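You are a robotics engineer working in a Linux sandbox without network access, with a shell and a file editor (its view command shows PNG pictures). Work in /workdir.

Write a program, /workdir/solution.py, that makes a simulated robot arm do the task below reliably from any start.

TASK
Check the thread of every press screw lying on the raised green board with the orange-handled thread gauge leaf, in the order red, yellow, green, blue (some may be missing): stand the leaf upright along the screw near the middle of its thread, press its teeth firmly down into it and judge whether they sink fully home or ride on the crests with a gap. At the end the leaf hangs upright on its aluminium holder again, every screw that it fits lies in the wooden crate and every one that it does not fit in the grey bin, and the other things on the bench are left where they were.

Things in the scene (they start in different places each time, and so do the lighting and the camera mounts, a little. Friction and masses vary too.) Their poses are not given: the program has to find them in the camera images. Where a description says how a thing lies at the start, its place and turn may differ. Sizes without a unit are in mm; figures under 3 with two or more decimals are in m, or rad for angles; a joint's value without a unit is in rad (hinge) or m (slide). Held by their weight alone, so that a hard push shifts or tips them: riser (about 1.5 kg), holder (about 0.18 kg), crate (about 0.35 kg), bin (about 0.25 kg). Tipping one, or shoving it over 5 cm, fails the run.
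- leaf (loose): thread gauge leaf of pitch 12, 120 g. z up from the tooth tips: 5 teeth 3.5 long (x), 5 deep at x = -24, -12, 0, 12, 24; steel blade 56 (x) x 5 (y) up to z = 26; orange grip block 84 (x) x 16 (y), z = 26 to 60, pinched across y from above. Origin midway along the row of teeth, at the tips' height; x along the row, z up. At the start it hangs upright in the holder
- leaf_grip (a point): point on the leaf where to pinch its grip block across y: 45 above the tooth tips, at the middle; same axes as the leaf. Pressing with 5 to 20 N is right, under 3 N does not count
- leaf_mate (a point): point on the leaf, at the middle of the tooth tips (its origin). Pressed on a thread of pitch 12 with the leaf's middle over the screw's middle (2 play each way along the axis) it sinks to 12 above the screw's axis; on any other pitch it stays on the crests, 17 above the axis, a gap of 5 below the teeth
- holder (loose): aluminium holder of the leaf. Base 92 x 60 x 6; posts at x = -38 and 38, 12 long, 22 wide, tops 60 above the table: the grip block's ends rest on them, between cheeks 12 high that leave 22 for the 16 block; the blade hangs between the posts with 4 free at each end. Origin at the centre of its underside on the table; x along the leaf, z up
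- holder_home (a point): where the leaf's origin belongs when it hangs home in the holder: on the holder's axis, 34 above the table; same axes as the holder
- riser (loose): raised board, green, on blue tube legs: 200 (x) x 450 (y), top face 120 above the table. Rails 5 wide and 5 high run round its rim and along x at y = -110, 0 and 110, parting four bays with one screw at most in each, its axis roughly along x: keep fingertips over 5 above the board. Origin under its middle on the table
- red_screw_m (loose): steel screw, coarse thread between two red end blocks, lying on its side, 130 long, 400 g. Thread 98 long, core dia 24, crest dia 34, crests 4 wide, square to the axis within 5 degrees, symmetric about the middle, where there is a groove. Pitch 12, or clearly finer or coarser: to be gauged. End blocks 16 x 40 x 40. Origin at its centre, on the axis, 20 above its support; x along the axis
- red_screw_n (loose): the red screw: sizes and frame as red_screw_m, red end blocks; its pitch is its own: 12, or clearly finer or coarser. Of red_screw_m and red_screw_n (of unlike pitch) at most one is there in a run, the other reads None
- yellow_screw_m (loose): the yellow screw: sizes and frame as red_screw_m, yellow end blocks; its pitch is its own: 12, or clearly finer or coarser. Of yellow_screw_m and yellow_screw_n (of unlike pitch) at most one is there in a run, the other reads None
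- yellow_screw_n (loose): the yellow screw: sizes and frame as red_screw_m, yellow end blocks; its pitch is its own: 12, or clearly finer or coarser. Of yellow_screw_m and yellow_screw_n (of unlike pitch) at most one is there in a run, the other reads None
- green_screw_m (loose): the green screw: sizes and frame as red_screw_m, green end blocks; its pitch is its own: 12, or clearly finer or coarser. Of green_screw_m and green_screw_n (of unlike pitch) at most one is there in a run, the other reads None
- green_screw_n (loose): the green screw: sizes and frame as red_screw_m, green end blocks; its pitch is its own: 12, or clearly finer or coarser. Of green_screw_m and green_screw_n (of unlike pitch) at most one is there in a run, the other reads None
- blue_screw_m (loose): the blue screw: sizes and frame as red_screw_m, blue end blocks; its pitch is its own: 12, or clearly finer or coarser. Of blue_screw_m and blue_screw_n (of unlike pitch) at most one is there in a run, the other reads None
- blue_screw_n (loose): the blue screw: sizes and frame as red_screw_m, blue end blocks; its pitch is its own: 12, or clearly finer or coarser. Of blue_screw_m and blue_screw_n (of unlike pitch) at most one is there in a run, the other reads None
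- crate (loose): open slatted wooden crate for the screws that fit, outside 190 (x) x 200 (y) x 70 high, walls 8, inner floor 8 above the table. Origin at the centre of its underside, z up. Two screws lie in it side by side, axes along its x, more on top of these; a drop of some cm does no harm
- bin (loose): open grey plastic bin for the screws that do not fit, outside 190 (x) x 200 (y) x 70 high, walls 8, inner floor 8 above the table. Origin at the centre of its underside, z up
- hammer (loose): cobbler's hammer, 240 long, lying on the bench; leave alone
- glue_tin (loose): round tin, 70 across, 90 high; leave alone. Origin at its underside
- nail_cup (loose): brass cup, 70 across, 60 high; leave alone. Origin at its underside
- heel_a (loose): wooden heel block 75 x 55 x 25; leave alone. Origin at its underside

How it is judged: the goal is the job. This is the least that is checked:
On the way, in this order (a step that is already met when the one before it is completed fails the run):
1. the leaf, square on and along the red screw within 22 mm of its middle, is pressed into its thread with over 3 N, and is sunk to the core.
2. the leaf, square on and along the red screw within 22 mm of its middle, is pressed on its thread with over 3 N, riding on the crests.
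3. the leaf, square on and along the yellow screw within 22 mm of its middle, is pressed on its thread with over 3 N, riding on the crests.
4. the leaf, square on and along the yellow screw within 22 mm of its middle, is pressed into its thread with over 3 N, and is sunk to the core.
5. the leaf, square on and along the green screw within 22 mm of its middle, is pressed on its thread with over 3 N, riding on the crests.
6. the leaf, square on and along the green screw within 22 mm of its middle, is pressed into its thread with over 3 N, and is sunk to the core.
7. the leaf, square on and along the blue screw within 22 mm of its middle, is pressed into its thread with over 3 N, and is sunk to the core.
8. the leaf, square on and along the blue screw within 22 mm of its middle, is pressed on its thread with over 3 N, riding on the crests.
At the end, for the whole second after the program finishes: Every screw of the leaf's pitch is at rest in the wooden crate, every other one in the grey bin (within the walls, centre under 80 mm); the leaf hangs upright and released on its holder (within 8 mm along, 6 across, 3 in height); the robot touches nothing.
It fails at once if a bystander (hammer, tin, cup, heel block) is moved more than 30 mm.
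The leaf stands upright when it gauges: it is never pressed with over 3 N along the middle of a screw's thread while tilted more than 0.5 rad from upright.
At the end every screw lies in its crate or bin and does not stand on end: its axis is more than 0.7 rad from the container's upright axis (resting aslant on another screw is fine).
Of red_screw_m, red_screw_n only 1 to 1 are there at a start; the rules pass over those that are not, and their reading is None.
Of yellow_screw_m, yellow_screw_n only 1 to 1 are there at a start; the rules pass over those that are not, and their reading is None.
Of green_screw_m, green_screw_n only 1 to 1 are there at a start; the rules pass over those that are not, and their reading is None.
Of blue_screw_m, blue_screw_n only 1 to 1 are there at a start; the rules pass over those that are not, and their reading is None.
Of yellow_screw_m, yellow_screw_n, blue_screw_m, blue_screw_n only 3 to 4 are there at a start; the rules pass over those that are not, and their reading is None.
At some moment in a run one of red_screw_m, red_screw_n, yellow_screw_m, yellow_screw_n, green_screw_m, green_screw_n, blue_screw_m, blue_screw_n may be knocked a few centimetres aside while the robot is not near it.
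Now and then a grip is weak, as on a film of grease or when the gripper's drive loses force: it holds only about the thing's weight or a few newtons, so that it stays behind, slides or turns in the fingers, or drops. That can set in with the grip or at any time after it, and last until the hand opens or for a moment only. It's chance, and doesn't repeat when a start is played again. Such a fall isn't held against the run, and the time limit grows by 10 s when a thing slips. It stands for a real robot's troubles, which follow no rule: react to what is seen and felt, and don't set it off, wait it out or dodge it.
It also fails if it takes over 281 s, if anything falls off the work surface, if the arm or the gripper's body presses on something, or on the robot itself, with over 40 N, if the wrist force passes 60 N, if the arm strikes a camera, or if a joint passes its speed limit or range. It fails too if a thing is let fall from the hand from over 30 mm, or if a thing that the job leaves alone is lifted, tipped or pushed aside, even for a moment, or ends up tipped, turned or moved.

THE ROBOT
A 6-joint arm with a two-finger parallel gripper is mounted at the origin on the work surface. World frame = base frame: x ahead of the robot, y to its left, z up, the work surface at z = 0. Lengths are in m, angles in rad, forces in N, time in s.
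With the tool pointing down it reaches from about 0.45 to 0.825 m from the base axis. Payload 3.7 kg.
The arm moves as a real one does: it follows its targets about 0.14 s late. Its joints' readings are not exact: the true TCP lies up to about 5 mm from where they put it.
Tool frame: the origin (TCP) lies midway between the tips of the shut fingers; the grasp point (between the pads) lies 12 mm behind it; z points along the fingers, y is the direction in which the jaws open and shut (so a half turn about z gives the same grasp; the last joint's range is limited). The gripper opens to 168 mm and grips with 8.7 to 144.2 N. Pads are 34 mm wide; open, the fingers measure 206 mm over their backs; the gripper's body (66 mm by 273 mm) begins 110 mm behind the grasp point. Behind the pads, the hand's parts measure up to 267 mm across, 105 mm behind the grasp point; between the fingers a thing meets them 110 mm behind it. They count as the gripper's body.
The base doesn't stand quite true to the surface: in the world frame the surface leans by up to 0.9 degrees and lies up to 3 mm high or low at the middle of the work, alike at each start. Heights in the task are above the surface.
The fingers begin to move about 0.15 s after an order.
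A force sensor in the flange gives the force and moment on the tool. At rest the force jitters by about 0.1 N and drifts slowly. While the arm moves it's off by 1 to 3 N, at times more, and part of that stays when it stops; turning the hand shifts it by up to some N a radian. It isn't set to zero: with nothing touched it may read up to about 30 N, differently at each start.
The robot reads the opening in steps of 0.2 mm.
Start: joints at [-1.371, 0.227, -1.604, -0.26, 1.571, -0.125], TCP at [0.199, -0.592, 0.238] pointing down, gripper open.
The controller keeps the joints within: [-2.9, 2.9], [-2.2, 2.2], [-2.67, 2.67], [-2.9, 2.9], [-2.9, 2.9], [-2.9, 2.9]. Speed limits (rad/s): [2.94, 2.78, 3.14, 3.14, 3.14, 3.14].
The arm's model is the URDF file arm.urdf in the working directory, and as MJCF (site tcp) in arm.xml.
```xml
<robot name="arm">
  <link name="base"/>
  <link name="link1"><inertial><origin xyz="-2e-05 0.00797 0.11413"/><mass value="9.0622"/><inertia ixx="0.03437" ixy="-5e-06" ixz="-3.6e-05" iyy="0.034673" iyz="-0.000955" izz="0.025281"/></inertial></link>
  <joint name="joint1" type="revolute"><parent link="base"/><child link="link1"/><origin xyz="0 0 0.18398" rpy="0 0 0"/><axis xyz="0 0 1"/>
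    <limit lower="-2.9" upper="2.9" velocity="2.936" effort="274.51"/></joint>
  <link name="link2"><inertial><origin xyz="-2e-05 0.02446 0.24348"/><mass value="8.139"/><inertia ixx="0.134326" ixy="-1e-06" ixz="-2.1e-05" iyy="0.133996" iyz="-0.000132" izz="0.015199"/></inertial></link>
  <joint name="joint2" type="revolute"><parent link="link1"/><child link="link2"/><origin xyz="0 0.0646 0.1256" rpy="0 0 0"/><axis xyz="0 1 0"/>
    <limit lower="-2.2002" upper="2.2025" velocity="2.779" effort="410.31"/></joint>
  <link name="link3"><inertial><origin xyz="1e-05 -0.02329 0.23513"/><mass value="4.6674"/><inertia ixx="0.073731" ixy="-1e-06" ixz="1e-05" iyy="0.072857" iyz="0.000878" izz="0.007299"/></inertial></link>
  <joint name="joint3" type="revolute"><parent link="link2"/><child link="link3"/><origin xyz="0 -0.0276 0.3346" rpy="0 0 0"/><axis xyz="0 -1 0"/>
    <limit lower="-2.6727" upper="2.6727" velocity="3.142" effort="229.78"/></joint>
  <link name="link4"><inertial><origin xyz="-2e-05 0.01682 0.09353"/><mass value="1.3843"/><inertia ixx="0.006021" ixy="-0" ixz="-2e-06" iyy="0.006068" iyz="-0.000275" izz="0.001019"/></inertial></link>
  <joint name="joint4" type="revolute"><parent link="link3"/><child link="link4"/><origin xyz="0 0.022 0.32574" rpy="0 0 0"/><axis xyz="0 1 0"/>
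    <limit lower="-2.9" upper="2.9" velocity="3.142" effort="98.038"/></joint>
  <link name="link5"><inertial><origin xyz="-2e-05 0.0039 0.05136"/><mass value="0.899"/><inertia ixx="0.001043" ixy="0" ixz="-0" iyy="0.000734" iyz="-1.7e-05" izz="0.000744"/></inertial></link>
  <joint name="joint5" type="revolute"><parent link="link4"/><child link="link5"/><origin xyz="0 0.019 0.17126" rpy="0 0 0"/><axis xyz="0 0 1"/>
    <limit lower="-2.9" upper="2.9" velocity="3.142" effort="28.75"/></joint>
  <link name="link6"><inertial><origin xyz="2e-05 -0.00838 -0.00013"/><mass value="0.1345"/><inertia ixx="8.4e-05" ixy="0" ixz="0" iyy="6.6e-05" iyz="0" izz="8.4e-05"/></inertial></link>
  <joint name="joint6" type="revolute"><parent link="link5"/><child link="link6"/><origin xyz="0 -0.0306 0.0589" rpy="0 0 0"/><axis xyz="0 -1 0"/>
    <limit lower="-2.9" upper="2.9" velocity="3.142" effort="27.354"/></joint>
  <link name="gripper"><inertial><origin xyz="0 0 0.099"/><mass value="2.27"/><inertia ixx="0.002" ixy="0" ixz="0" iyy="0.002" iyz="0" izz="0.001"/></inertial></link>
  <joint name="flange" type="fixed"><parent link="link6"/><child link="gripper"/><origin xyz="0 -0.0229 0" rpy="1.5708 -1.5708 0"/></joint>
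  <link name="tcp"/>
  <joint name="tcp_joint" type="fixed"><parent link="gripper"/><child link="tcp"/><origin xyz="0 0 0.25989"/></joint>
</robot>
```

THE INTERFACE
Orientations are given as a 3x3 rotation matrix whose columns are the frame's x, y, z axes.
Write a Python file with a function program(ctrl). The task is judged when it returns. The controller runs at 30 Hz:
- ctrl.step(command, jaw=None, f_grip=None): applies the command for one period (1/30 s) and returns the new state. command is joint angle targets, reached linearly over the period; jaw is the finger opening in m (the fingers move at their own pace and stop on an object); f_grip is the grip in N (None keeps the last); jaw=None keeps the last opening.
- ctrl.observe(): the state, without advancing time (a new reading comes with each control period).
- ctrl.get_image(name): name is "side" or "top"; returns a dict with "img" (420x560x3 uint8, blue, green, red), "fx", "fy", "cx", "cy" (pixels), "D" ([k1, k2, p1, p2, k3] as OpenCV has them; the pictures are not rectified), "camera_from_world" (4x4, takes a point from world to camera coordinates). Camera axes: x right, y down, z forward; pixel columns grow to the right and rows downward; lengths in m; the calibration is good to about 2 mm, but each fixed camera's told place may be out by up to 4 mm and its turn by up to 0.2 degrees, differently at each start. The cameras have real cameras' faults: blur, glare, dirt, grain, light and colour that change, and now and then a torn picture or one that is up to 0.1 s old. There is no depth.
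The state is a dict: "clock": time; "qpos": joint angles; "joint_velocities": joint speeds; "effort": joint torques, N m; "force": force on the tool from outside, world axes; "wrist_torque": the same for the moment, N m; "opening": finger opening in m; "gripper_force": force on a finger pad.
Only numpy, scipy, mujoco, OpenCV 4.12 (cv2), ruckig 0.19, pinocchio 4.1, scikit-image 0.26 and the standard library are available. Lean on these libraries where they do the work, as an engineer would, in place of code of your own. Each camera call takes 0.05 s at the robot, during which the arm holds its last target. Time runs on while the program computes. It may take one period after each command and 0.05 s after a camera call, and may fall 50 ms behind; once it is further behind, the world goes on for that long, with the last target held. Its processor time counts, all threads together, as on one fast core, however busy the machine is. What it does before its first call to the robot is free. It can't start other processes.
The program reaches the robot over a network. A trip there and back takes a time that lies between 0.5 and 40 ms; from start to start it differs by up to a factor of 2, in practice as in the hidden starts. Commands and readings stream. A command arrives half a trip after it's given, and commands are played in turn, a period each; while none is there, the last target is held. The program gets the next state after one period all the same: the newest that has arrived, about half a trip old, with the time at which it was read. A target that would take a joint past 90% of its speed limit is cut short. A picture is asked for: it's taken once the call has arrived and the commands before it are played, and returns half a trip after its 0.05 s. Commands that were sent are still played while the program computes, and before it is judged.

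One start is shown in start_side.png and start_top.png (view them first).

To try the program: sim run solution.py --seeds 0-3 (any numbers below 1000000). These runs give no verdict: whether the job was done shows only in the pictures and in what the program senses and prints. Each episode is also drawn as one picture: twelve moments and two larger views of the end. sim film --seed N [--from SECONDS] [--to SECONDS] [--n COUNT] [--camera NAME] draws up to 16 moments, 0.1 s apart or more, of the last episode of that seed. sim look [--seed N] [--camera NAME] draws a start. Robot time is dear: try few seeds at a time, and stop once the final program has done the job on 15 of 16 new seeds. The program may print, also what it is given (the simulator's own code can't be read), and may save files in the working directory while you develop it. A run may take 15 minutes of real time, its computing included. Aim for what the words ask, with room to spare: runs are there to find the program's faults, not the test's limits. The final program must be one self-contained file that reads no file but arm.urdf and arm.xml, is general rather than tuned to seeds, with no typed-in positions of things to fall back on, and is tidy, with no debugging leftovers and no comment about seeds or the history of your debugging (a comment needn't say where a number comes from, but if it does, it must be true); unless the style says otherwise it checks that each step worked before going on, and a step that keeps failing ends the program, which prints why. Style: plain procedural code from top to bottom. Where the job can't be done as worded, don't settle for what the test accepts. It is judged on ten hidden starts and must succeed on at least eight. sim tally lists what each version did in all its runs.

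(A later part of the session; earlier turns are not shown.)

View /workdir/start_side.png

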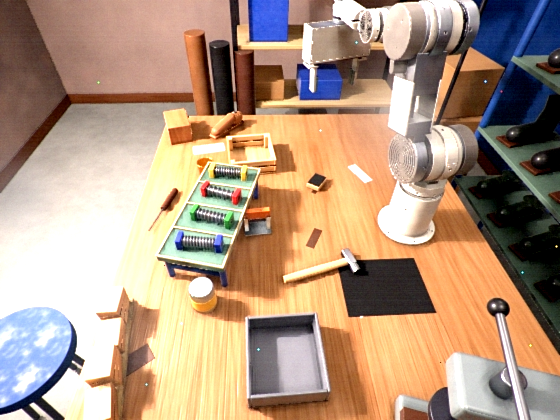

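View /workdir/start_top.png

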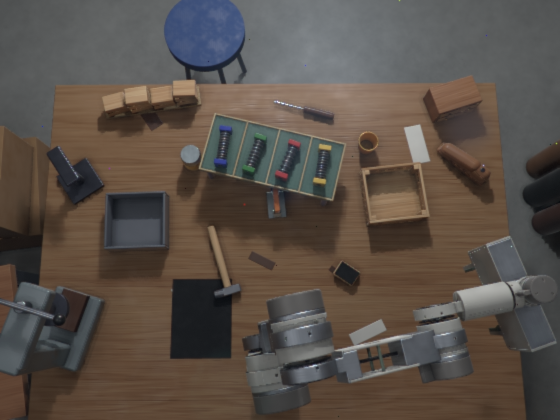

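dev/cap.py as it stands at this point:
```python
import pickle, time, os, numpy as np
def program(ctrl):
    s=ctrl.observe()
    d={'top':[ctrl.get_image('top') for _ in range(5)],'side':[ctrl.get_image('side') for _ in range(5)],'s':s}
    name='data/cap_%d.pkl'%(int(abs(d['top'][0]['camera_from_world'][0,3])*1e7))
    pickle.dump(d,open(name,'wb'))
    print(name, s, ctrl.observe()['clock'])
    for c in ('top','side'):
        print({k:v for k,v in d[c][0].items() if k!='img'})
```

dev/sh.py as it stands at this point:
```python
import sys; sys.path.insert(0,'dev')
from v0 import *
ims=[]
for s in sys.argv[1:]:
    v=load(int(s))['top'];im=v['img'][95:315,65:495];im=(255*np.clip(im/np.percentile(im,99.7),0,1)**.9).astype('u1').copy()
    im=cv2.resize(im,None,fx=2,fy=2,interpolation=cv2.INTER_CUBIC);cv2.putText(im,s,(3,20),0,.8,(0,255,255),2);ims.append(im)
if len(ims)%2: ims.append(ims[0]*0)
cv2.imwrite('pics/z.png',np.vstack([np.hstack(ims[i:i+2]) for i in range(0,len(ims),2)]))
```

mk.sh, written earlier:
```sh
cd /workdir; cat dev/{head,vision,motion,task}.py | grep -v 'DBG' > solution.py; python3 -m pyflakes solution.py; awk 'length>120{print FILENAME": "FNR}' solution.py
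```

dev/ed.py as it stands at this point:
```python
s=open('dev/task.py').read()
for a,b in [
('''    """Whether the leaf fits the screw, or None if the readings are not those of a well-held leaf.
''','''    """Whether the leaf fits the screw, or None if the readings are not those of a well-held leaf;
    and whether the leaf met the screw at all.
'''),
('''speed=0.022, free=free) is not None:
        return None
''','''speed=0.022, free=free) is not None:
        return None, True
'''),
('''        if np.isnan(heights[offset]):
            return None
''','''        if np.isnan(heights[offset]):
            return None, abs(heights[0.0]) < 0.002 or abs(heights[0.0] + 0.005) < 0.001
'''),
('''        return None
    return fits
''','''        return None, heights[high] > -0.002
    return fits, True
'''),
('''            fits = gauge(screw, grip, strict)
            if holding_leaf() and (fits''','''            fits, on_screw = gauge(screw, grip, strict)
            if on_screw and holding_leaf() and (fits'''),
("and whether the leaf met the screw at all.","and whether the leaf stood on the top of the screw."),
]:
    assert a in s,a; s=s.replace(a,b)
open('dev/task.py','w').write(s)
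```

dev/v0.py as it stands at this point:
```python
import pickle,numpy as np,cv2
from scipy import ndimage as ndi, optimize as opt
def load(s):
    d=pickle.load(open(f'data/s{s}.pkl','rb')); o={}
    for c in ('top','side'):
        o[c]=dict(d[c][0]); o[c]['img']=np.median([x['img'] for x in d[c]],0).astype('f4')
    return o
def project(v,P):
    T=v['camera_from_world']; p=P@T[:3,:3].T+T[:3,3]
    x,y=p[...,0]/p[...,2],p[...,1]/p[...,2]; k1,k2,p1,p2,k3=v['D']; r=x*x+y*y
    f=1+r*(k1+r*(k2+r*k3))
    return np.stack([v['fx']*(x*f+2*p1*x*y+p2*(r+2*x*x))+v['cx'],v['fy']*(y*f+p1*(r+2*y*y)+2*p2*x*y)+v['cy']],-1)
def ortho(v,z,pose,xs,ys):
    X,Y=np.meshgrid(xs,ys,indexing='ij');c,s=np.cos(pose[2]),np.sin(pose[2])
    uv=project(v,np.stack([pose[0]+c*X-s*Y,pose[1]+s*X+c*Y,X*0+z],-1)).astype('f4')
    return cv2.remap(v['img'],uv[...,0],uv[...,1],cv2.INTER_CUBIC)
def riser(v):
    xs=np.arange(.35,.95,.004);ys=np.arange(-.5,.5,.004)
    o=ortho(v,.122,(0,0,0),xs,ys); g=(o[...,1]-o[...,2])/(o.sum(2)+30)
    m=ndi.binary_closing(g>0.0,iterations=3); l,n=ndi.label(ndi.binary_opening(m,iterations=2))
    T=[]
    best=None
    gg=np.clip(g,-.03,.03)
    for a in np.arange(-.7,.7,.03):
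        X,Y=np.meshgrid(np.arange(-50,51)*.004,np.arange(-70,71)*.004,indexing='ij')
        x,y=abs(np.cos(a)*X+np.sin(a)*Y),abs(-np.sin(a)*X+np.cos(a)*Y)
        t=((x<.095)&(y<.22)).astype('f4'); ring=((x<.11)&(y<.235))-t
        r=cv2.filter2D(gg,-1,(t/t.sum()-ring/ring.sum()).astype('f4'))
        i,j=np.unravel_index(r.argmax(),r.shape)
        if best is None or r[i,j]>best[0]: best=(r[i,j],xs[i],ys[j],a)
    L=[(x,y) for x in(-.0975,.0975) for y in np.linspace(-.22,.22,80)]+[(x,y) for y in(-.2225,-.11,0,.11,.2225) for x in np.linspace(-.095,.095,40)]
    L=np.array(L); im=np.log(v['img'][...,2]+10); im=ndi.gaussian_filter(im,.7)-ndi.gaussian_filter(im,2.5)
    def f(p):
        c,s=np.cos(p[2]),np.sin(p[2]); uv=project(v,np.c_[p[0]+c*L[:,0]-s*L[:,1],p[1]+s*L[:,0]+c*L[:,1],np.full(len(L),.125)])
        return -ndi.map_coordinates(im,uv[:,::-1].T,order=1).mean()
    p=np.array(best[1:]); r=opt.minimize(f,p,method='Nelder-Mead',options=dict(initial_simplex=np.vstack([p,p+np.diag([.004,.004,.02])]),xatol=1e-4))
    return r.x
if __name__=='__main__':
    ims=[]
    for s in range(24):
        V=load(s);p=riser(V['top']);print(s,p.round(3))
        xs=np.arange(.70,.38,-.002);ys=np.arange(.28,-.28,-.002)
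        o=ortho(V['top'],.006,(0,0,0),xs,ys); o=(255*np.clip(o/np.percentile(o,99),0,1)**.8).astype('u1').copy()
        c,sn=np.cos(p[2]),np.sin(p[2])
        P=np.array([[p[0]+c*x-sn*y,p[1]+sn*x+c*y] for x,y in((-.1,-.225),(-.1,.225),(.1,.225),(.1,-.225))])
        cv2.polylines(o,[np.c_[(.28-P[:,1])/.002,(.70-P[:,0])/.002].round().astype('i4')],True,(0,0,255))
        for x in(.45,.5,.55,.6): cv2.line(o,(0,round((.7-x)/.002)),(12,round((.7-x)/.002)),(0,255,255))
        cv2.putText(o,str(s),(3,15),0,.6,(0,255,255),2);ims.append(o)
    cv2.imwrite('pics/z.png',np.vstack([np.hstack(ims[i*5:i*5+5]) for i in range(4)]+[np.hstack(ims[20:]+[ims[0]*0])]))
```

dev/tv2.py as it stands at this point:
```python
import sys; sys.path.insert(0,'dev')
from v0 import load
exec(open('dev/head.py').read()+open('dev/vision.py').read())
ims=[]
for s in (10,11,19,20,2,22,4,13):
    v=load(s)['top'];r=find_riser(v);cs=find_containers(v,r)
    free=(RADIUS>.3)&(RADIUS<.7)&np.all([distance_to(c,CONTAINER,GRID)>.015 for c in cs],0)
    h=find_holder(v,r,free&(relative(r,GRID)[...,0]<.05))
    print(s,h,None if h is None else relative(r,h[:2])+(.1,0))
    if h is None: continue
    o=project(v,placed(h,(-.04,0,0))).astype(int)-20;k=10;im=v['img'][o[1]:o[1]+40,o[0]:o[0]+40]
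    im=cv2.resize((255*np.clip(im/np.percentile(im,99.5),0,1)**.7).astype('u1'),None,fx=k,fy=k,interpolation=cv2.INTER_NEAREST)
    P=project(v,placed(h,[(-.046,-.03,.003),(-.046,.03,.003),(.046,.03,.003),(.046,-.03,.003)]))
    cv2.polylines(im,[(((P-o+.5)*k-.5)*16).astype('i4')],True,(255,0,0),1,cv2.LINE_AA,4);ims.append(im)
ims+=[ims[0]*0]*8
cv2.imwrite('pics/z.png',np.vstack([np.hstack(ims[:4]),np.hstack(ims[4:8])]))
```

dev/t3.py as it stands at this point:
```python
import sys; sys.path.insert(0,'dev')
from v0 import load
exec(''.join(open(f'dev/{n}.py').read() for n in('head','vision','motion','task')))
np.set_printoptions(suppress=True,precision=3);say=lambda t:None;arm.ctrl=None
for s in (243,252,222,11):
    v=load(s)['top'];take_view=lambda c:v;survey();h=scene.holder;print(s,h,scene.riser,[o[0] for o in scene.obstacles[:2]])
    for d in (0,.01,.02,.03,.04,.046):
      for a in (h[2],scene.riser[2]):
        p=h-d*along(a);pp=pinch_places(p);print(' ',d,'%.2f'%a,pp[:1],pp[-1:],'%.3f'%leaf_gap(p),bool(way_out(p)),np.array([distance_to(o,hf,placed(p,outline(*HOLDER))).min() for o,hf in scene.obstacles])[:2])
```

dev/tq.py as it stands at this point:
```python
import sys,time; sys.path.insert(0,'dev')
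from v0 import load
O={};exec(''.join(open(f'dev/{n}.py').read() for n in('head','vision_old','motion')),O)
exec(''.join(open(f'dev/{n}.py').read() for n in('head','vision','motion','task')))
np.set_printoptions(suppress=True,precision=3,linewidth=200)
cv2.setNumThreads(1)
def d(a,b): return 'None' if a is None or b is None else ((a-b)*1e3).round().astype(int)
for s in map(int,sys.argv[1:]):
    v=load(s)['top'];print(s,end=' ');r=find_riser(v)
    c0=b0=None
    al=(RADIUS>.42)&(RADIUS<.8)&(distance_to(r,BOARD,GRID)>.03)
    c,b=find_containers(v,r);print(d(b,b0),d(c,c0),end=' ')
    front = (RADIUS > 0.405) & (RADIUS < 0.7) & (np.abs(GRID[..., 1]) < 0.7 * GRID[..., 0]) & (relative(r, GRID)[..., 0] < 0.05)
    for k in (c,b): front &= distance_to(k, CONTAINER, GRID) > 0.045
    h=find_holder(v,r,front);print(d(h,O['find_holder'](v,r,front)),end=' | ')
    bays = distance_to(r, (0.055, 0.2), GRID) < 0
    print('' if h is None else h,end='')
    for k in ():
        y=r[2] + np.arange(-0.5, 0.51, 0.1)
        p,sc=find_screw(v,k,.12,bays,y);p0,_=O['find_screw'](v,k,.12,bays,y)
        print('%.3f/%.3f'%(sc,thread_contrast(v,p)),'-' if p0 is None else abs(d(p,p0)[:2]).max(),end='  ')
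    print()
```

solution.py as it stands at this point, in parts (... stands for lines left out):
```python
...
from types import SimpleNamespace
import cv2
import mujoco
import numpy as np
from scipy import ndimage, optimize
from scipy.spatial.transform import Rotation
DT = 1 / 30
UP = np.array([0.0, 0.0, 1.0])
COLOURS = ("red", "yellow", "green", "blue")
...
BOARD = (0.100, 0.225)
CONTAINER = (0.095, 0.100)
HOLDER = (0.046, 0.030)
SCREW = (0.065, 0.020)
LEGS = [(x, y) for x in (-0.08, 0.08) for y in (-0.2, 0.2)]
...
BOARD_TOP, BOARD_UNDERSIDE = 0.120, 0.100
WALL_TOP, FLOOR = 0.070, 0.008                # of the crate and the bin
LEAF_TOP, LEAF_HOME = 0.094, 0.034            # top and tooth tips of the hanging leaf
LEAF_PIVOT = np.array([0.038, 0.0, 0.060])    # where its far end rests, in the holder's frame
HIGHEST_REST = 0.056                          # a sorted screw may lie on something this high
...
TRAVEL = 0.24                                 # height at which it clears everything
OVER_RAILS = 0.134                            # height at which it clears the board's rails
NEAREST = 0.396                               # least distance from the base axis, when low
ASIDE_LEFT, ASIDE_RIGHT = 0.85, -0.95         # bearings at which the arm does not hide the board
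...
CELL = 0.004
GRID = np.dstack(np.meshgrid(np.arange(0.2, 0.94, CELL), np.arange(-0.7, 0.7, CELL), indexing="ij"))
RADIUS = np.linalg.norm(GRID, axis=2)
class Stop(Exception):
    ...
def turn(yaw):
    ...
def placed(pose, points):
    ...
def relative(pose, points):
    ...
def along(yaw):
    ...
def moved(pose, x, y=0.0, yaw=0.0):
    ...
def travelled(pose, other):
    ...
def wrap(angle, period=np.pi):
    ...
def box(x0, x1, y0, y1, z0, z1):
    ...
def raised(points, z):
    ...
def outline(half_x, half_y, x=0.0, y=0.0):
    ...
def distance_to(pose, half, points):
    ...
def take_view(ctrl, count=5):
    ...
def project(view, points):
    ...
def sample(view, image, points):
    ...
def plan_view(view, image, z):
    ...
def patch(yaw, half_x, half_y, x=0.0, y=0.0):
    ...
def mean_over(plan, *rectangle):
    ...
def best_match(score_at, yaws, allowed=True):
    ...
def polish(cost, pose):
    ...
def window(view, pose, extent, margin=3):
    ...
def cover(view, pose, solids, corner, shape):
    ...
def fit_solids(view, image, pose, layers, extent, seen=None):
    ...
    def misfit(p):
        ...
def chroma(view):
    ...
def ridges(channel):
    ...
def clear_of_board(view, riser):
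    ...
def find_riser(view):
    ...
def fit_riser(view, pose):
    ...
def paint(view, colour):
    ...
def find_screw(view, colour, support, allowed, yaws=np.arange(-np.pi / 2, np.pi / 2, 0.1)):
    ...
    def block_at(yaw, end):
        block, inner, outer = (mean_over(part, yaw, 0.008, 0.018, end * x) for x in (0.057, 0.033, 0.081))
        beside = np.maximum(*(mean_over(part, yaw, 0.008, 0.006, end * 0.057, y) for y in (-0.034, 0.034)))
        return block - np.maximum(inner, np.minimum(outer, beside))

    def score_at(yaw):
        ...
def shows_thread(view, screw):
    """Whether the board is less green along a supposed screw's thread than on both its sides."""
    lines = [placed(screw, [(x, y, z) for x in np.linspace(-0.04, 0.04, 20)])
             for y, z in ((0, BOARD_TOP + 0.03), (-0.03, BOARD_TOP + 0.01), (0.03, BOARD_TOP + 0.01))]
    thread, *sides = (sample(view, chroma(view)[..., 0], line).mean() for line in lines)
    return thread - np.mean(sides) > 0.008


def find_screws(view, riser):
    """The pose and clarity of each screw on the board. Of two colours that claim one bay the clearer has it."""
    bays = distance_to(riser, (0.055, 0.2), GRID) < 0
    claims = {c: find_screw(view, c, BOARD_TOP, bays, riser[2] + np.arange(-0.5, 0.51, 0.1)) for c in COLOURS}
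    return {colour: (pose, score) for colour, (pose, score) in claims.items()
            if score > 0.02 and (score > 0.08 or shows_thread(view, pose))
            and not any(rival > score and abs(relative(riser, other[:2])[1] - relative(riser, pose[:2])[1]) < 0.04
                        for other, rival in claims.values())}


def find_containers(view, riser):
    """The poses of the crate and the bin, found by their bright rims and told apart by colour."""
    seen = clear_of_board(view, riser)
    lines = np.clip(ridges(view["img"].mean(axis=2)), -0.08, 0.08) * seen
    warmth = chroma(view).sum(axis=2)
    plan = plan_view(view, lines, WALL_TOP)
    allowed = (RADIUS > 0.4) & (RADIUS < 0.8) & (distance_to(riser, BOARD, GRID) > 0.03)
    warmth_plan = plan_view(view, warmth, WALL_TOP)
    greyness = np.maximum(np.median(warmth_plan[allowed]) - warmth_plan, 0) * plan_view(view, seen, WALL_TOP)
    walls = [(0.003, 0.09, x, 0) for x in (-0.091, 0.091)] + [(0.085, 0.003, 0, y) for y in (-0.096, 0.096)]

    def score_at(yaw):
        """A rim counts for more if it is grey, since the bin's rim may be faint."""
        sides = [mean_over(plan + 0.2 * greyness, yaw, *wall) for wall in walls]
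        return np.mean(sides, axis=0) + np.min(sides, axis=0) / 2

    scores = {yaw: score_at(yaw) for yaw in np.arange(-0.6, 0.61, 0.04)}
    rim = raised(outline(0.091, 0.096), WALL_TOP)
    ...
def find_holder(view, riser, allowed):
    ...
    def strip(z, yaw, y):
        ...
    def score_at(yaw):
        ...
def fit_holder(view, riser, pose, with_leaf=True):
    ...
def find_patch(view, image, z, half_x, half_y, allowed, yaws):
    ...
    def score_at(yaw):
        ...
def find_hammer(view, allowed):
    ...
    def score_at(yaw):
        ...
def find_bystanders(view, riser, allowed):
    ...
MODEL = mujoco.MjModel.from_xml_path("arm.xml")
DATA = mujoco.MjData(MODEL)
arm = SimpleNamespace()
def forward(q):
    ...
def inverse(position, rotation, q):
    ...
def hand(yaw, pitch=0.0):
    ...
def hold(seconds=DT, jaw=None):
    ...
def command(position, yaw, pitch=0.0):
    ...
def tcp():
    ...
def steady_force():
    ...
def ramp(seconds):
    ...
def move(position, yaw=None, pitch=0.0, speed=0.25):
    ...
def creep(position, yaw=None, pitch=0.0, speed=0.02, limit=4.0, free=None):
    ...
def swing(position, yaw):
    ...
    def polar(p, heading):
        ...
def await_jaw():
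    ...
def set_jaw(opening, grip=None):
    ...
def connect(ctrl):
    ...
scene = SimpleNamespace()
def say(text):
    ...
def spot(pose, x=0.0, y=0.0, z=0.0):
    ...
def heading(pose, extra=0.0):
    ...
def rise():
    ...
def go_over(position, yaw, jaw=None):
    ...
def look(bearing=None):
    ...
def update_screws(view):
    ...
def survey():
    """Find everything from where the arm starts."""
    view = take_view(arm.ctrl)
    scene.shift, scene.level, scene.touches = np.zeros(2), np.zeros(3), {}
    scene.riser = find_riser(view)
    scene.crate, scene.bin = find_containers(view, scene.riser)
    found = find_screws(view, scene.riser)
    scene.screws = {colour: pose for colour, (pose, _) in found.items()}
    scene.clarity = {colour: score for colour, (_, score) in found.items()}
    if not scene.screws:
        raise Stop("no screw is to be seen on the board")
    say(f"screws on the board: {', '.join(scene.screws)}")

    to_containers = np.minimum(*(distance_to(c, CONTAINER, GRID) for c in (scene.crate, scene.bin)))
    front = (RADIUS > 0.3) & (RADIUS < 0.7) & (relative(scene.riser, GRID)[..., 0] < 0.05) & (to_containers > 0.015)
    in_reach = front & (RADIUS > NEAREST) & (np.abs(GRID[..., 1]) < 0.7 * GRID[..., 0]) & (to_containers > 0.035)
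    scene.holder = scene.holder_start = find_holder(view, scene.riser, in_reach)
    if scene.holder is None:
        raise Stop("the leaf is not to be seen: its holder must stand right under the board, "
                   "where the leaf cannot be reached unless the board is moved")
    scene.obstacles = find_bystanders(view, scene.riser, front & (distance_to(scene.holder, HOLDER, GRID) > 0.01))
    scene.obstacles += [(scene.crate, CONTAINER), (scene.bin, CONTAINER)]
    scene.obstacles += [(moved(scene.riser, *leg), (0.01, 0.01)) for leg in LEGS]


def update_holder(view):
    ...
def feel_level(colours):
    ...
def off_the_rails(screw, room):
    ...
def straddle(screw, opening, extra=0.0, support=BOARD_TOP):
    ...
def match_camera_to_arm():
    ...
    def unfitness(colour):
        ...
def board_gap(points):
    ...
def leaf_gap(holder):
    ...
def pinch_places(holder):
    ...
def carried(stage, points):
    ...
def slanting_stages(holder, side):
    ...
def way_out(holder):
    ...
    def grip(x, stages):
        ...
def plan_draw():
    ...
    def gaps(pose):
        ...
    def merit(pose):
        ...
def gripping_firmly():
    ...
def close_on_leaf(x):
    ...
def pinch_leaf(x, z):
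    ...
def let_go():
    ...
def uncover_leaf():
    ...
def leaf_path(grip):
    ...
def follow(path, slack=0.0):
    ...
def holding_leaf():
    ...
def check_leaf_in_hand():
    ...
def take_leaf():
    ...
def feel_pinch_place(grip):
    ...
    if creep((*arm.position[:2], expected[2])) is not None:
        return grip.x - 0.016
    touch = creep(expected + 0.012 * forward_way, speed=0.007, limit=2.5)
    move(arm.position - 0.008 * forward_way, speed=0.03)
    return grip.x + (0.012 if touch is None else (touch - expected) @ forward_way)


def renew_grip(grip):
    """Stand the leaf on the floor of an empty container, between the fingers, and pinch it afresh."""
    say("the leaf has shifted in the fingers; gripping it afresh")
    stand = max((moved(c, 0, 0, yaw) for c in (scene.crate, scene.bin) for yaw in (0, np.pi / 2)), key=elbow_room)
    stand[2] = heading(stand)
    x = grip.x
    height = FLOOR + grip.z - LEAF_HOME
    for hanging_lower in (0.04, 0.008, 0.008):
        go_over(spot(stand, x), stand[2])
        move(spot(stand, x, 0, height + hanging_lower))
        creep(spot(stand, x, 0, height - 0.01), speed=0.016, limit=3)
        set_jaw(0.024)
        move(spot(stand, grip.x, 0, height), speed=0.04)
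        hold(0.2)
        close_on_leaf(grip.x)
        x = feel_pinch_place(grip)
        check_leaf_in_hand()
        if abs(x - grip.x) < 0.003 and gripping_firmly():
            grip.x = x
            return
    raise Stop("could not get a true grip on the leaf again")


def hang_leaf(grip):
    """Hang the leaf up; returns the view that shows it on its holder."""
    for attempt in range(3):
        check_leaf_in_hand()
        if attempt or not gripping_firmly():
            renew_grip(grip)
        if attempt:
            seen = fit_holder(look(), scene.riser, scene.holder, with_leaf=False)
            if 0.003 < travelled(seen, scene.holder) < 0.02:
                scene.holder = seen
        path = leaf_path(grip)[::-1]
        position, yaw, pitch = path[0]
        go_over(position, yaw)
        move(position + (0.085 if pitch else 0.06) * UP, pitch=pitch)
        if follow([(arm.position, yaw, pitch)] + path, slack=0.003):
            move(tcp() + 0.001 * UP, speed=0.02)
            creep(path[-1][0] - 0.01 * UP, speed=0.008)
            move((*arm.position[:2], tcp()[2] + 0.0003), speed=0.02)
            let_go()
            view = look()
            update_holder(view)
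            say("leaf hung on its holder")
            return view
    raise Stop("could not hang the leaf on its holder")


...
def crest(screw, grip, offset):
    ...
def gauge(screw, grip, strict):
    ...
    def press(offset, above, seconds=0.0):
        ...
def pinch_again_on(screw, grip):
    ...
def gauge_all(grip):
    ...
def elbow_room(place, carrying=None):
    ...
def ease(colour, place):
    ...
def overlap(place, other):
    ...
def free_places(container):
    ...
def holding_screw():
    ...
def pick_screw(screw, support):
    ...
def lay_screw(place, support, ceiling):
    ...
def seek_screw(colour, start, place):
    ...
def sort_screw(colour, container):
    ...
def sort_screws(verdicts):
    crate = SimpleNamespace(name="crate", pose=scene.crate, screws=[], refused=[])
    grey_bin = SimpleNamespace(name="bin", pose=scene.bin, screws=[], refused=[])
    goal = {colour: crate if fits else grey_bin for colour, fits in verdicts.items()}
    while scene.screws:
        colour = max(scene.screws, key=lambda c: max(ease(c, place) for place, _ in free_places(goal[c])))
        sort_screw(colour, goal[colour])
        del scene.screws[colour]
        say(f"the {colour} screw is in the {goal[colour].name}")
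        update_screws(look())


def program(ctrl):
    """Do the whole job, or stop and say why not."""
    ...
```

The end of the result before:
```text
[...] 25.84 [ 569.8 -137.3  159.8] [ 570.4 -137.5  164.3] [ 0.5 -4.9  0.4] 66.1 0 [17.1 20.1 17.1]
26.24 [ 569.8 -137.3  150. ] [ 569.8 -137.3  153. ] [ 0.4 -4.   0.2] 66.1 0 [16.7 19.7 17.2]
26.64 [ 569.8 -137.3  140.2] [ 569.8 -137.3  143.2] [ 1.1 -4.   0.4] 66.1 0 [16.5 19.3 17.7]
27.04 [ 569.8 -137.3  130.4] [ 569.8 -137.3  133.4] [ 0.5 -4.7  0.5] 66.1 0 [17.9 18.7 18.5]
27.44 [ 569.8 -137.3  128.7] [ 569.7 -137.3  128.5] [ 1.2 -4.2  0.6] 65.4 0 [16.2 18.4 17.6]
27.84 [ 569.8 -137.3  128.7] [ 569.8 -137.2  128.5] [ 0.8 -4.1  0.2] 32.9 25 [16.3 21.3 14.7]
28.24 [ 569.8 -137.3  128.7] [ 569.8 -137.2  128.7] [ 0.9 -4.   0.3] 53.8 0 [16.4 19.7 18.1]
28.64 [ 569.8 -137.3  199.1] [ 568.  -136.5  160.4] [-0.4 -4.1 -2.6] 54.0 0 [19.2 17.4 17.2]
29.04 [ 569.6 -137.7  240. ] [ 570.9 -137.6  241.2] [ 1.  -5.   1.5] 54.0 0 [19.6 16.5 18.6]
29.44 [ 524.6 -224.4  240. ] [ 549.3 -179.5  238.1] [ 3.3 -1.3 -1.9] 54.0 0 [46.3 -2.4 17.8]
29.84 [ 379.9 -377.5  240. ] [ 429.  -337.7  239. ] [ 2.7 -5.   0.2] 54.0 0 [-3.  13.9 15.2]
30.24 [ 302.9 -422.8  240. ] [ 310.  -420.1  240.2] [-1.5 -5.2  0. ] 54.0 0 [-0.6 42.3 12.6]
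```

```bash
cd /workdir; python3 - <<'E'
s=open('dev/task.py').read()
a='''                renew_grip(grip)
                update_screws(look())
'''
assert a in s
open('dev/task.py','w').write(s.replace(a,"                renew_grip(grip)\n"))
E
bash dev/mk.sh; md5sum solution.py; sim run solution.py --seeds 4001-4004 | tee data/f1.log | grep -v "^  peaks\|printed"
```

```text
9e9641677521ef2e9c3a76840a0a7d0a  solution.py
seed 4001: ran (145.93 s, 6.81 s of it while the program computed)
       0.0 s  screws on the board: red, yellow, blue
      28.2 s  camera and arm differ by [-4.2  0.8] mm
      38.5 s  leaf taken
      54.8 s  red: the teeth sink home
      70.3 s  yellow: the teeth ride on the crests
      84.2 s  blue: the teeth sink home
      97.3 s  leaf hung on its holder
     111.7 s  the yellow screw is in the bin
     127.9 s  the blue screw is in the crate
     142.8 s  the red screw is in the crate
     144.4 s  done: the leaf hangs on its holder and all screws are sorted
seed 4002: ran (219.92 s, 9.32 s of it while the program computed)
       0.0 s  screws on the board: red, yellow, green, blue
      30.6 s  camera and arm differ by [0.3 9.6] mm
      46.5 s  holder drawn out by 7 mm
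      57.1 s  leaf taken
      68.3 s  the leaf has shifted in the fingers; gripping it afresh
      98.0 s  red: the teeth ride on the crests
     111.8 s  yellow: the teeth sink home
     125.6 s  green: the teeth sink home
     141.1 s  blue: the teeth ride on the crests
     154.5 s  leaf hung on its holder
     169.6 s  the blue screw is in the bin
     184.8 s  the red screw is in the bin
     200.1 s  the yellow screw is in the crate
     216.2 s  the green screw is in the crate
     218.4 s  done: the leaf hangs on its holder and all screws are sorted
seed 4003: ran (185.13 s, 8.73 s of it while the program computed)
       0.0 s  screws on the board: red, yellow, green, blue
      31.2 s  camera and arm differ by [7.7 4.8] mm
      46.6 s  leaf taken
      62.6 s  red: the teeth sink home
      78.2 s  yellow: the teeth ride on the crests
      93.7 s  green: the teeth ride on the crests
     108.3 s  blue: the teeth ride on the crests
     121.5 s  leaf hung on its holder
     136.5 s  the yellow screw is in the bin
     151.4 s  the blue screw is in the bin
     165.4 s  the green screw is in the bin
     181.6 s  the red screw is in the crate
     183.6 s  done: the leaf hangs on its holder and all screws are sorted
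seed 4004: ran (170.25 s, 7.21 s of it while the program computed)
       0.0 s  screws on the board: red, yellow, green
      42.5 s  camera and arm differ by [-2.3  2. ] mm
      57.4 s  leaf taken
      74.8 s  red: the teeth ride on the crests
      90.5 s  yellow: the teeth ride on the crests
     104.2 s  green: the teeth sink home
     117.3 s  leaf hung on its holder
     132.9 s  the green screw is in the crate
     151.2 s  the yellow screw is in the bin
     166.8 s  the red screw is in the bin
     168.7 s  done: the leaf hangs on its holder and all screws are sorted
seed 4001 drawn, picture: /workdir/pics/film_139_4001.png
seed 4002 drawn, picture: /workdir/pics/film_139_4002.png
seed 4003 drawn, picture: /workdir/pics/film_139_4003.png
seed 4004 drawn, picture: /workdir/pics/film_139_4004.png
4 run
```

View /workdir/pics/film_139_4001.png

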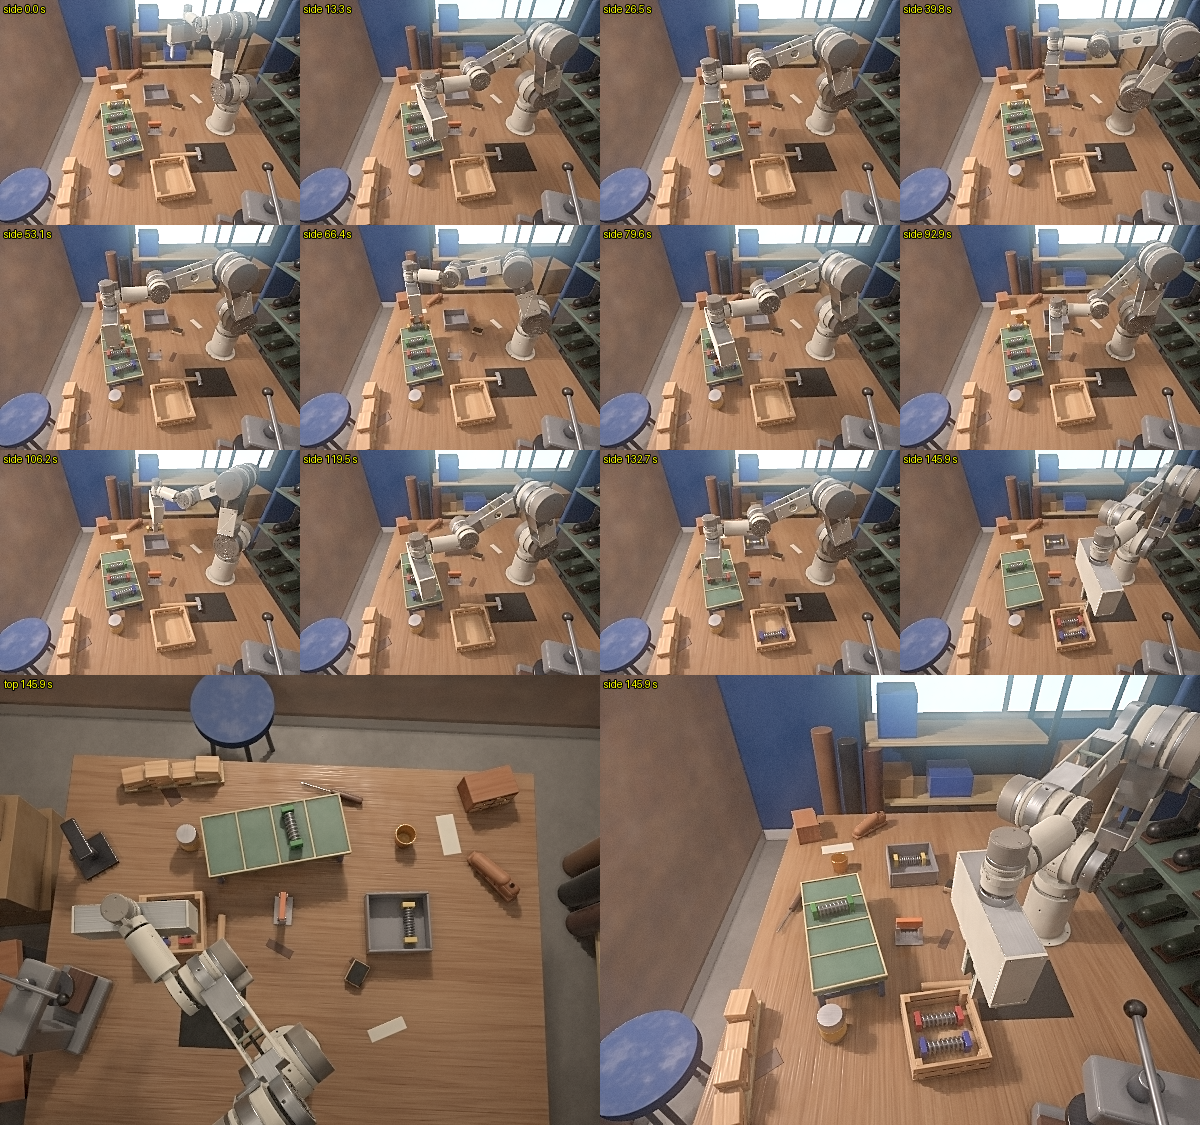

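```bash
cd /workdir; cat > dev/getcap.sh <<'E'
cd /workdir; sim run dev/cap.py --seeds $1 > /tmp/cap.log
python3 - <<'P'
import re,os
for s,n in re.findall(r'seed (\d+): .*?(data/cap_\d+\.pkl)',open('/tmp/cap.log').read(),re.S): os.rename(n,f'data/s{s}.pkl')
P
E
bash dev/getcap.sh 4001-4004; python3 - <<'E'
import sys; sys.path.insert(0,'dev')
from v0 import load
exec(open('solution.py').read());np.set_printoptions(suppress=True,precision=3)
v=load(4001)['top'];r=find_riser(v);bays = distance_to(r, (0.055, 0.2), GRID) < 0;print(r)
for c in COLOURS:
    p,s=find_screw(v,c,.12,bays,r[2]+np.arange(-.5,.51,.1));print(c,p,s,relative(r,p[:2]),shows_thread(v,p))
print(find_screws(v,r).keys())
E
python3 dev/sh.py 4001 4004
```

View /workdir/pics/z.png

```text
[0.686 0.08  0.228]
red [0.678 0.132 0.108] 0.26141175627708435 [0.004 0.053] True
yellow [ 0.711 -0.083  0.123] 0.05375625193119049 [-0.013 -0.164] True
green [0.596 0.22  0.384] 0.06787389516830444 [-0.056  0.157] True
blue [0.645 0.237 0.335] 0.20285889506340027 [-0.005  0.162] True
dict_keys(['red', 'yellow', 'blue'])
```

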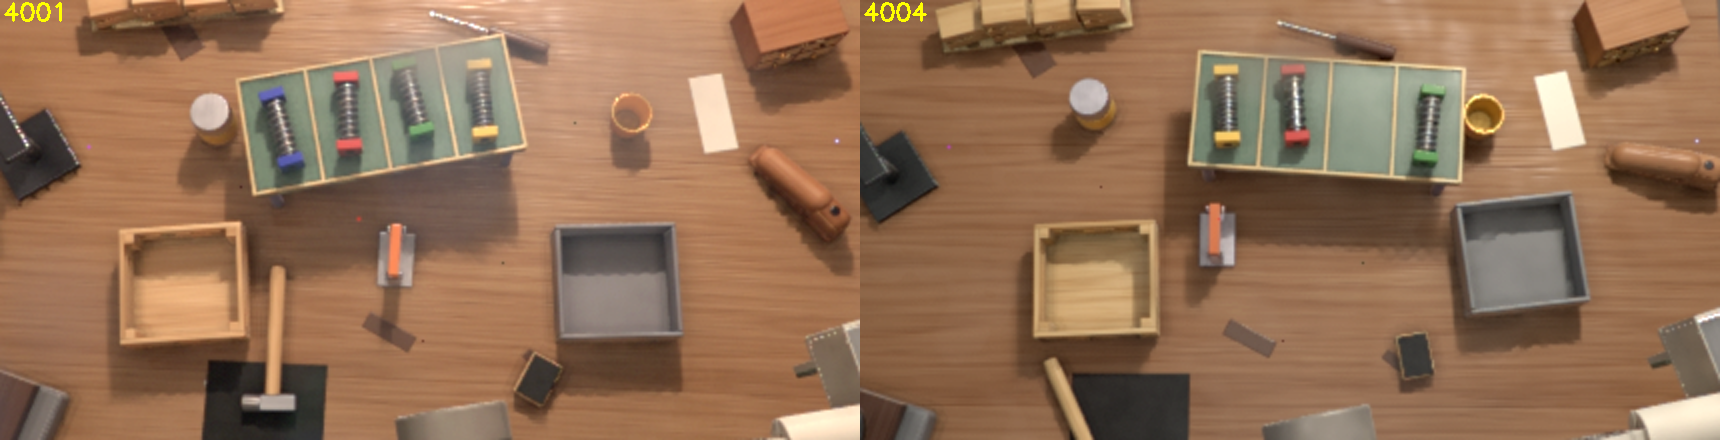

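```bash
cd /workdir; cat > dev/ed.py <<'E'
import re
s=open('dev/vision.py').read()
def swap(name,new):
    global s
    m=re.search(r'def %s\(.*?(?=\n\n\ndef |\n\n\n# ---|\Z)'%name,s,re.S); s=s[:m.start()]+new.strip('\n')+s[m.end():]
a='''        beside = np.maximum(*(mean_over(part, yaw, 0.008, 0.006, end * 0.057, y) for y in (-0.034, 0.034)))
        return block - np.maximum(inner, np.minimum(outer, beside))
'''
assert a in s
s=s.replace(a,'''        left, right = (mean_over(part, yaw, 0.008, 0.006, end * 0.057, y) for y in (-0.034, 0.034))
        middling = np.clip(outer, np.minimum(left, right), np.maximum(left, right))
        return block - np.maximum(inner, middling)
''')
s=s.replace("return thread - np.mean(sides) > 0.008","return thread - np.mean(sides) > 0.012")
swap('find_screws','''
def find_screws(view, riser):
    """The pose and clarity of each screw on the board, in the order of gauging.
    The clearest colour takes its bay first; one that claimed the same bay is sought again in the others."""
    def bay(points):
        return np.floor(relative(riser, points)[..., 1] / 0.11)

    free = distance_to(riser, (0.055, 0.2), GRID) < 0
    claims, found = {}, {}
    for _ in COLOURS:
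        for colour in COLOURS:
            if colour not in claims and colour not in found:
                claims[colour] = find_screw(view, colour, BOARD_TOP, free, riser[2] + np.arange(-0.5, 0.51, 0.1))
        sound = [c for c, (pose, score) in claims.items() if score > 0.08 or (score > 0 and shows_thread(view, pose))]
        if not sound:
            break
        colour = max(sound, key=lambda c: claims[c][1])
        found[colour] = claims.pop(colour)
        taken = bay(found[colour][0][:2])
        free &= bay(GRID) != taken
        claims = {c: claim for c, claim in claims.items() if bay(claim[0][:2]) != taken}
    return {colour: found[colour] for colour in COLOURS if colour in found}
''')
open('dev/vision.py','w').write(s)
s=open('dev/task.py').read()
a='''        say(f"the {colour} screw is in the {goal[colour].name}")
        update_screws(look())
'''
assert a in s
s=s.replace(a,'''        say(f"the {colour} screw is in the {goal[colour].name}")
        view = look()
        update_screws(view)
    if find_screws(view, scene.riser):
        raise Stop("a screw still seems to lie on the board")
''')
s=s.replace('''    if not scene.screws:
        raise Stop("no screw is''','''    if not scene.screws:
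        raise Stop("no screw is''')
open('dev/task.py','w').write(s)
E
python3 dev/ed.py; bash dev/mk.sh; cat > dev/ts.py <<'E'
import sys,pickle,time; sys.path.insert(0,'dev')
from v0 import load
O={};exec(''.join(open(f'dev/{n}.py').read() for n in('head','vision_old','motion')),O)
exec(open('solution.py').read());cv2.setNumThreads(1)
for s in sys.argv[1:]:
    if s.isdigit(): v=load(int(s))['top']
    else:
        v=pickle.load(open(s,'rb'))[1][-1];v=dict(v,img=v['img'].astype('f4'))
    r=find_riser(v);f=find_screws(v,r);bays = distance_to(r, (0.055, 0.2), GRID) < 0;o=[]
    for c in COLOURS:
        p0,_=O['find_screw'](v,c,.12,bays,r[2]+np.arange(-.5,.51,.1))
        o.append('----' if c not in f and p0 is None else 'LOST' if c not in f else 'NEW%.3f'%f[c][1] if p0 is None else '%.2f%s'%(f[c][1],'DIFF'*int(travelled(p0,f[c][0])>.001)))
    print(s,*o)
E
rm /tmp/o_*;(seq 0 23; seq 200 259; seq 4001 4004; ls -t data/run_*|head -12) | OMP_NUM_THREADS=1 OPENBLAS_NUM_THREADS=1 xargs -n 25 -P 4 sh -c 'python3 dev/ts.py "$@" > /tmp/o_$$.txt 2>&1' _ ; cat /tmp/o_*.txt | sort -n | paste - - -
```

```text
0 0.19 0.12 0.21 0.25	data/run_102884.pkl ---- ---- NEW0.009 NEW0.006	data/run_125304.pkl NEW0.006 ---- NEW0.011 NEW0.003
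data/run_126808.pkl ---- ---- NEW0.014 ----	data/run_140287.pkl ---- ---- ---- ----	data/run_143731.pkl ---- ---- ---- ----
data/run_149658.pkl ---- ---- NEW0.013 NEW0.005	data/run_182923.pkl ---- ---- ---- ----	data/run_22974.pkl ---- ---- 0.23 0.24
data/run_235134.pkl NEW0.005 ---- 0.19 ----	data/run_271204.pkl ---- ---- NEW0.012 ----	data/run_66735.pkl 0.36 0.15 0.21 ----
data/run_92770.pkl ---- ---- ---- ----	1 0.33 0.20 0.24 0.25	2 0.34 0.17 0.15 0.27
3 0.28 0.18 0.22 0.24	4 0.33 ---- 0.18 0.23	5 0.32 0.20 0.19 0.23
6 0.31 0.17 0.22 0.24	7 0.32 0.16 0.23 0.24	8 0.31 ---- 0.20 0.21
9 0.28 0.13 0.22 0.15	10 0.34 ---- 0.23 0.21	11 0.18 0.11 0.05 0.17
12 0.36 0.16 0.23 ----	13 0.29 0.16 0.20 0.15	14 0.29 ---- 0.15 0.16
15 0.28 ---- 0.21 0.23	16 0.27 0.16 0.18 0.20	17 0.30 0.18 0.25 0.21
18 0.31 0.16 0.23 0.21	19 0.30 0.15 0.19 0.21	20 0.29 0.20 0.22 0.24
21 0.29 ---- 0.22 0.25	22 0.36 0.18 0.24 0.25	23 0.25 0.13 0.19 0.16
200 0.30 ---- 0.14 0.18	201 0.31 ---- 0.20 0.18	202 0.36 ---- 0.22 0.25
203 0.32 0.17 0.23 0.22	204 0.11 0.17 0.10 0.21	205 0.29 0.18 0.19 ----
206 0.21 0.16 0.23 0.17	207 0.32 0.17 0.23 0.25	208 0.24 0.15 0.14 0.20
209 0.33 0.16 0.22 0.26	210 0.24 0.16 0.22 0.19	211 0.12 0.12 0.12 0.06
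212 0.34 0.18 0.23 0.22	213 0.26 ---- 0.17 0.15	214 0.32 0.18 0.21 0.26
215 0.32 ---- 0.23 0.20	216 0.35 0.18 0.24 0.23	217 0.28 0.14 0.17 0.18
218 0.21 0.14 0.10 0.13	219 0.33 0.14 0.22 0.18	220 0.31 0.18 0.22 0.24
221 0.37 0.17 0.25 0.27	222 0.33 0.18 0.20 0.22	223 0.27 0.15 0.22 0.18
224 0.32 0.18 0.18 0.25	225 0.34 0.16 0.22 0.25	226 0.31 0.17 0.20 0.23
227 0.37 0.15 0.22 0.22	228 0.18 0.14 0.08DIFF 0.14	229 0.30 0.15 0.25 0.24
230 0.33 0.17 0.22 0.24	231 0.29 0.16 0.22 0.21	232 0.30 0.21 0.20 0.24
233 0.27 0.19 0.21 0.20	234 0.29 0.16 0.25 NEW0.004	235 0.34 0.16 0.23 0.26
236 0.31 0.13 0.17 0.18	237 0.32 0.18 0.20 0.25	238 0.18 0.13 0.16 0.15
239 0.19 NEW0.075 0.14 ----	240 0.29 0.16 0.19 0.21	241 0.29 0.16 0.14 0.23
242 0.32 NEW0.003 0.22 0.24	243 0.27 0.13 0.18 0.22	244 0.30 ---- 0.16 0.16
245 0.29 0.14 0.20 0.14	246 0.32 0.16 0.23 0.25	247 0.23 0.15 0.11 0.24
248 0.13 0.11 0.13 ----	249 0.26 0.14 0.12 0.11	250 0.28 0.14 0.14 0.23
251 0.16 0.14 0.18 0.11	252 0.36 0.18 0.23 0.22	253 0.34 0.17 0.25 0.27
254 0.31 0.17 0.19 0.25	255 0.26 0.16 0.21 0.15	256 0.26 0.17 0.18 ----
257 0.32 0.19 0.19 0.25	258 0.31 0.11 0.17 0.23	259 0.34 0.17 0.22 NEW0.006
4001 0.26 0.05 0.06 0.20	4002 0.32 0.15 0.20 0.20	4003 0.30 0.18 0.24 0.19
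4004 0.18 0.11 0.13 ----
```

```bash
cd /workdir; python3 - <<'E'
s=open('dev/vision.py').read()
a="        sound = [c for c, (pose, score) in claims.items() if score > 0.08 or (score > 0 and shows_thread(view, pose))]\n"
assert a in s
open('dev/vision.py','w').write(s.replace(a,"        sound = [colour for colour, (pose, score) in claims.items()\n                 if score > 0.08 or (score > 0.023 and shows_thread(view, pose))]\n"))
E
bash dev/mk.sh; python3 dev/ts.py 234 242 259 4001 11 data/run_102884.pkl data/run_126808.pkl; md5sum solution.py; sim run solution.py --seeds 4001,5001-5004 | tee data/f2.log | grep -v "^  peaks\|printed"
```

```text
234 0.29 0.16 0.25 ----
242 0.32 ---- 0.22 0.24
259 0.34 0.17 0.22 ----
4001 0.26 0.05 0.06 0.20
11 0.18 0.11 0.05 0.17
data/run_102884.pkl ---- ---- ---- ----
data/run_126808.pkl ---- ---- ---- ----
883a9324adabe13f59e8d08882982847  solution.py
seed 4001: ran (179.39 s, 9.46 s of it while the program computed)
       0.0 s  screws on the board: red, yellow, green, blue
      31.1 s  camera and arm differ by [-4.2  1.1] mm
      41.5 s  leaf taken
      57.9 s  red: the teeth sink home
      73.4 s  yellow: the teeth ride on the crests
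      87.5 s  green: the teeth sink home
     101.6 s  blue: the teeth sink home
     114.7 s  leaf hung on its holder
     129.3 s  the yellow screw is in the bin
     145.7 s  the blue screw is in the crate
     161.0 s  the green screw is in the crate
     174.5 s  the red screw is in the crate
     177.1 s  done: the leaf hangs on its holder and all screws are sorted
seed 5001: ran (204.66 s, 9.38 s of it while the program computed)
       0.0 s  screws on the board: red, yellow, green, blue
      29.9 s  camera and arm differ by [-1.3  5.6] mm
      43.0 s  holder drawn out by 41 mm
      58.4 s  leaf taken aslant
      75.8 s  red: the teeth ride on the crests
      89.4 s  yellow: the teeth sink home
     104.9 s  green: the teeth ride on the crests
     120.5 s  blue: the teeth ride on the crests
     139.2 s  leaf hung on its holder
     154.2 s  the blue screw is in the bin
     169.7 s  the green screw is in the bin
     185.4 s  the yellow screw is in the crate
     199.8 s  the red screw is in the bin
     202.4 s  done: the leaf hangs on its holder and all screws are sorted
seed 5002: ran (208.72 s, 9.65 s of it while the program computed)
       0.0 s  screws on the board: red, yellow, green, blue
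      30.0 s  camera and arm differ by [-9.2  0.8] mm
      48.2 s  holder drawn out by 42 mm
      58.5 s  the leaf did not come with the fingers
      70.5 s  leaf taken
      86.2 s  red: the teeth sink home
      99.8 s  yellow: the teeth sink home
     115.4 s  green: the teeth sink home
     130.9 s  blue: the teeth ride on the crests
     143.4 s  leaf hung on its holder
     157.5 s  the blue screw is in the bin
     174.0 s  the green screw is in the crate
     189.4 s  the red screw is in the crate
     203.8 s  the yellow screw is in the crate
     206.4 s  done: the leaf hangs on its holder and all screws are sorted
seed 5003: ran (189.12 s, 9.55 s of it while the program computed)
       0.0 s  screws on the board: red, yellow, green, blue
      30.5 s  camera and arm differ by [-3.3  5. ] mm
      42.0 s  holder drawn out by 11 mm
      52.0 s  leaf taken
      68.6 s  red: the teeth ride on the crests
      84.0 s  yellow: the teeth ride on the crests
      97.6 s  green: the teeth sink home
     111.3 s  blue: the teeth sink home
     123.8 s  leaf hung on its holder
     138.8 s  the red screw is in the bin
     154.2 s  the yellow screw is in the bin
     170.1 s  the green screw is in the crate
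     185.2 s  the blue screw is in the crate
     186.8 s  done: the leaf hangs on its holder and all screws are sorted
seed 5004: ran (146.9 s, 7.89 s of it while the program computed)
       0.0 s  screws on the board: red, green, blue
      28.7 s  camera and arm differ by [2.7 0.4] mm
      39.2 s  leaf taken
      57.1 s  red: the teeth ride on the crests
      70.4 s  green: the teeth sink home
      84.2 s  blue: the teeth sink home
      97.2 s  leaf hung on its holder
     111.3 s  the green screw is in the crate
     127.3 s  the red screw is in the bin
     142.5 s  the blue screw is in the crate
     144.6 s  done: the leaf hangs on its holder and all screws are sorted
seed 4001 drawn, picture: /workdir/pics/film_148_4001.png
seed 5001 drawn, picture: /workdir/pics/film_148_5001.png
seed 5002 drawn, picture: /workdir/pics/film_148_5002.png
seed 5003 drawn, picture: /workdir/pics/film_148_5003.png
seed 5004 drawn, picture: /workdir/pics/film_148_5004.png
5 run
```

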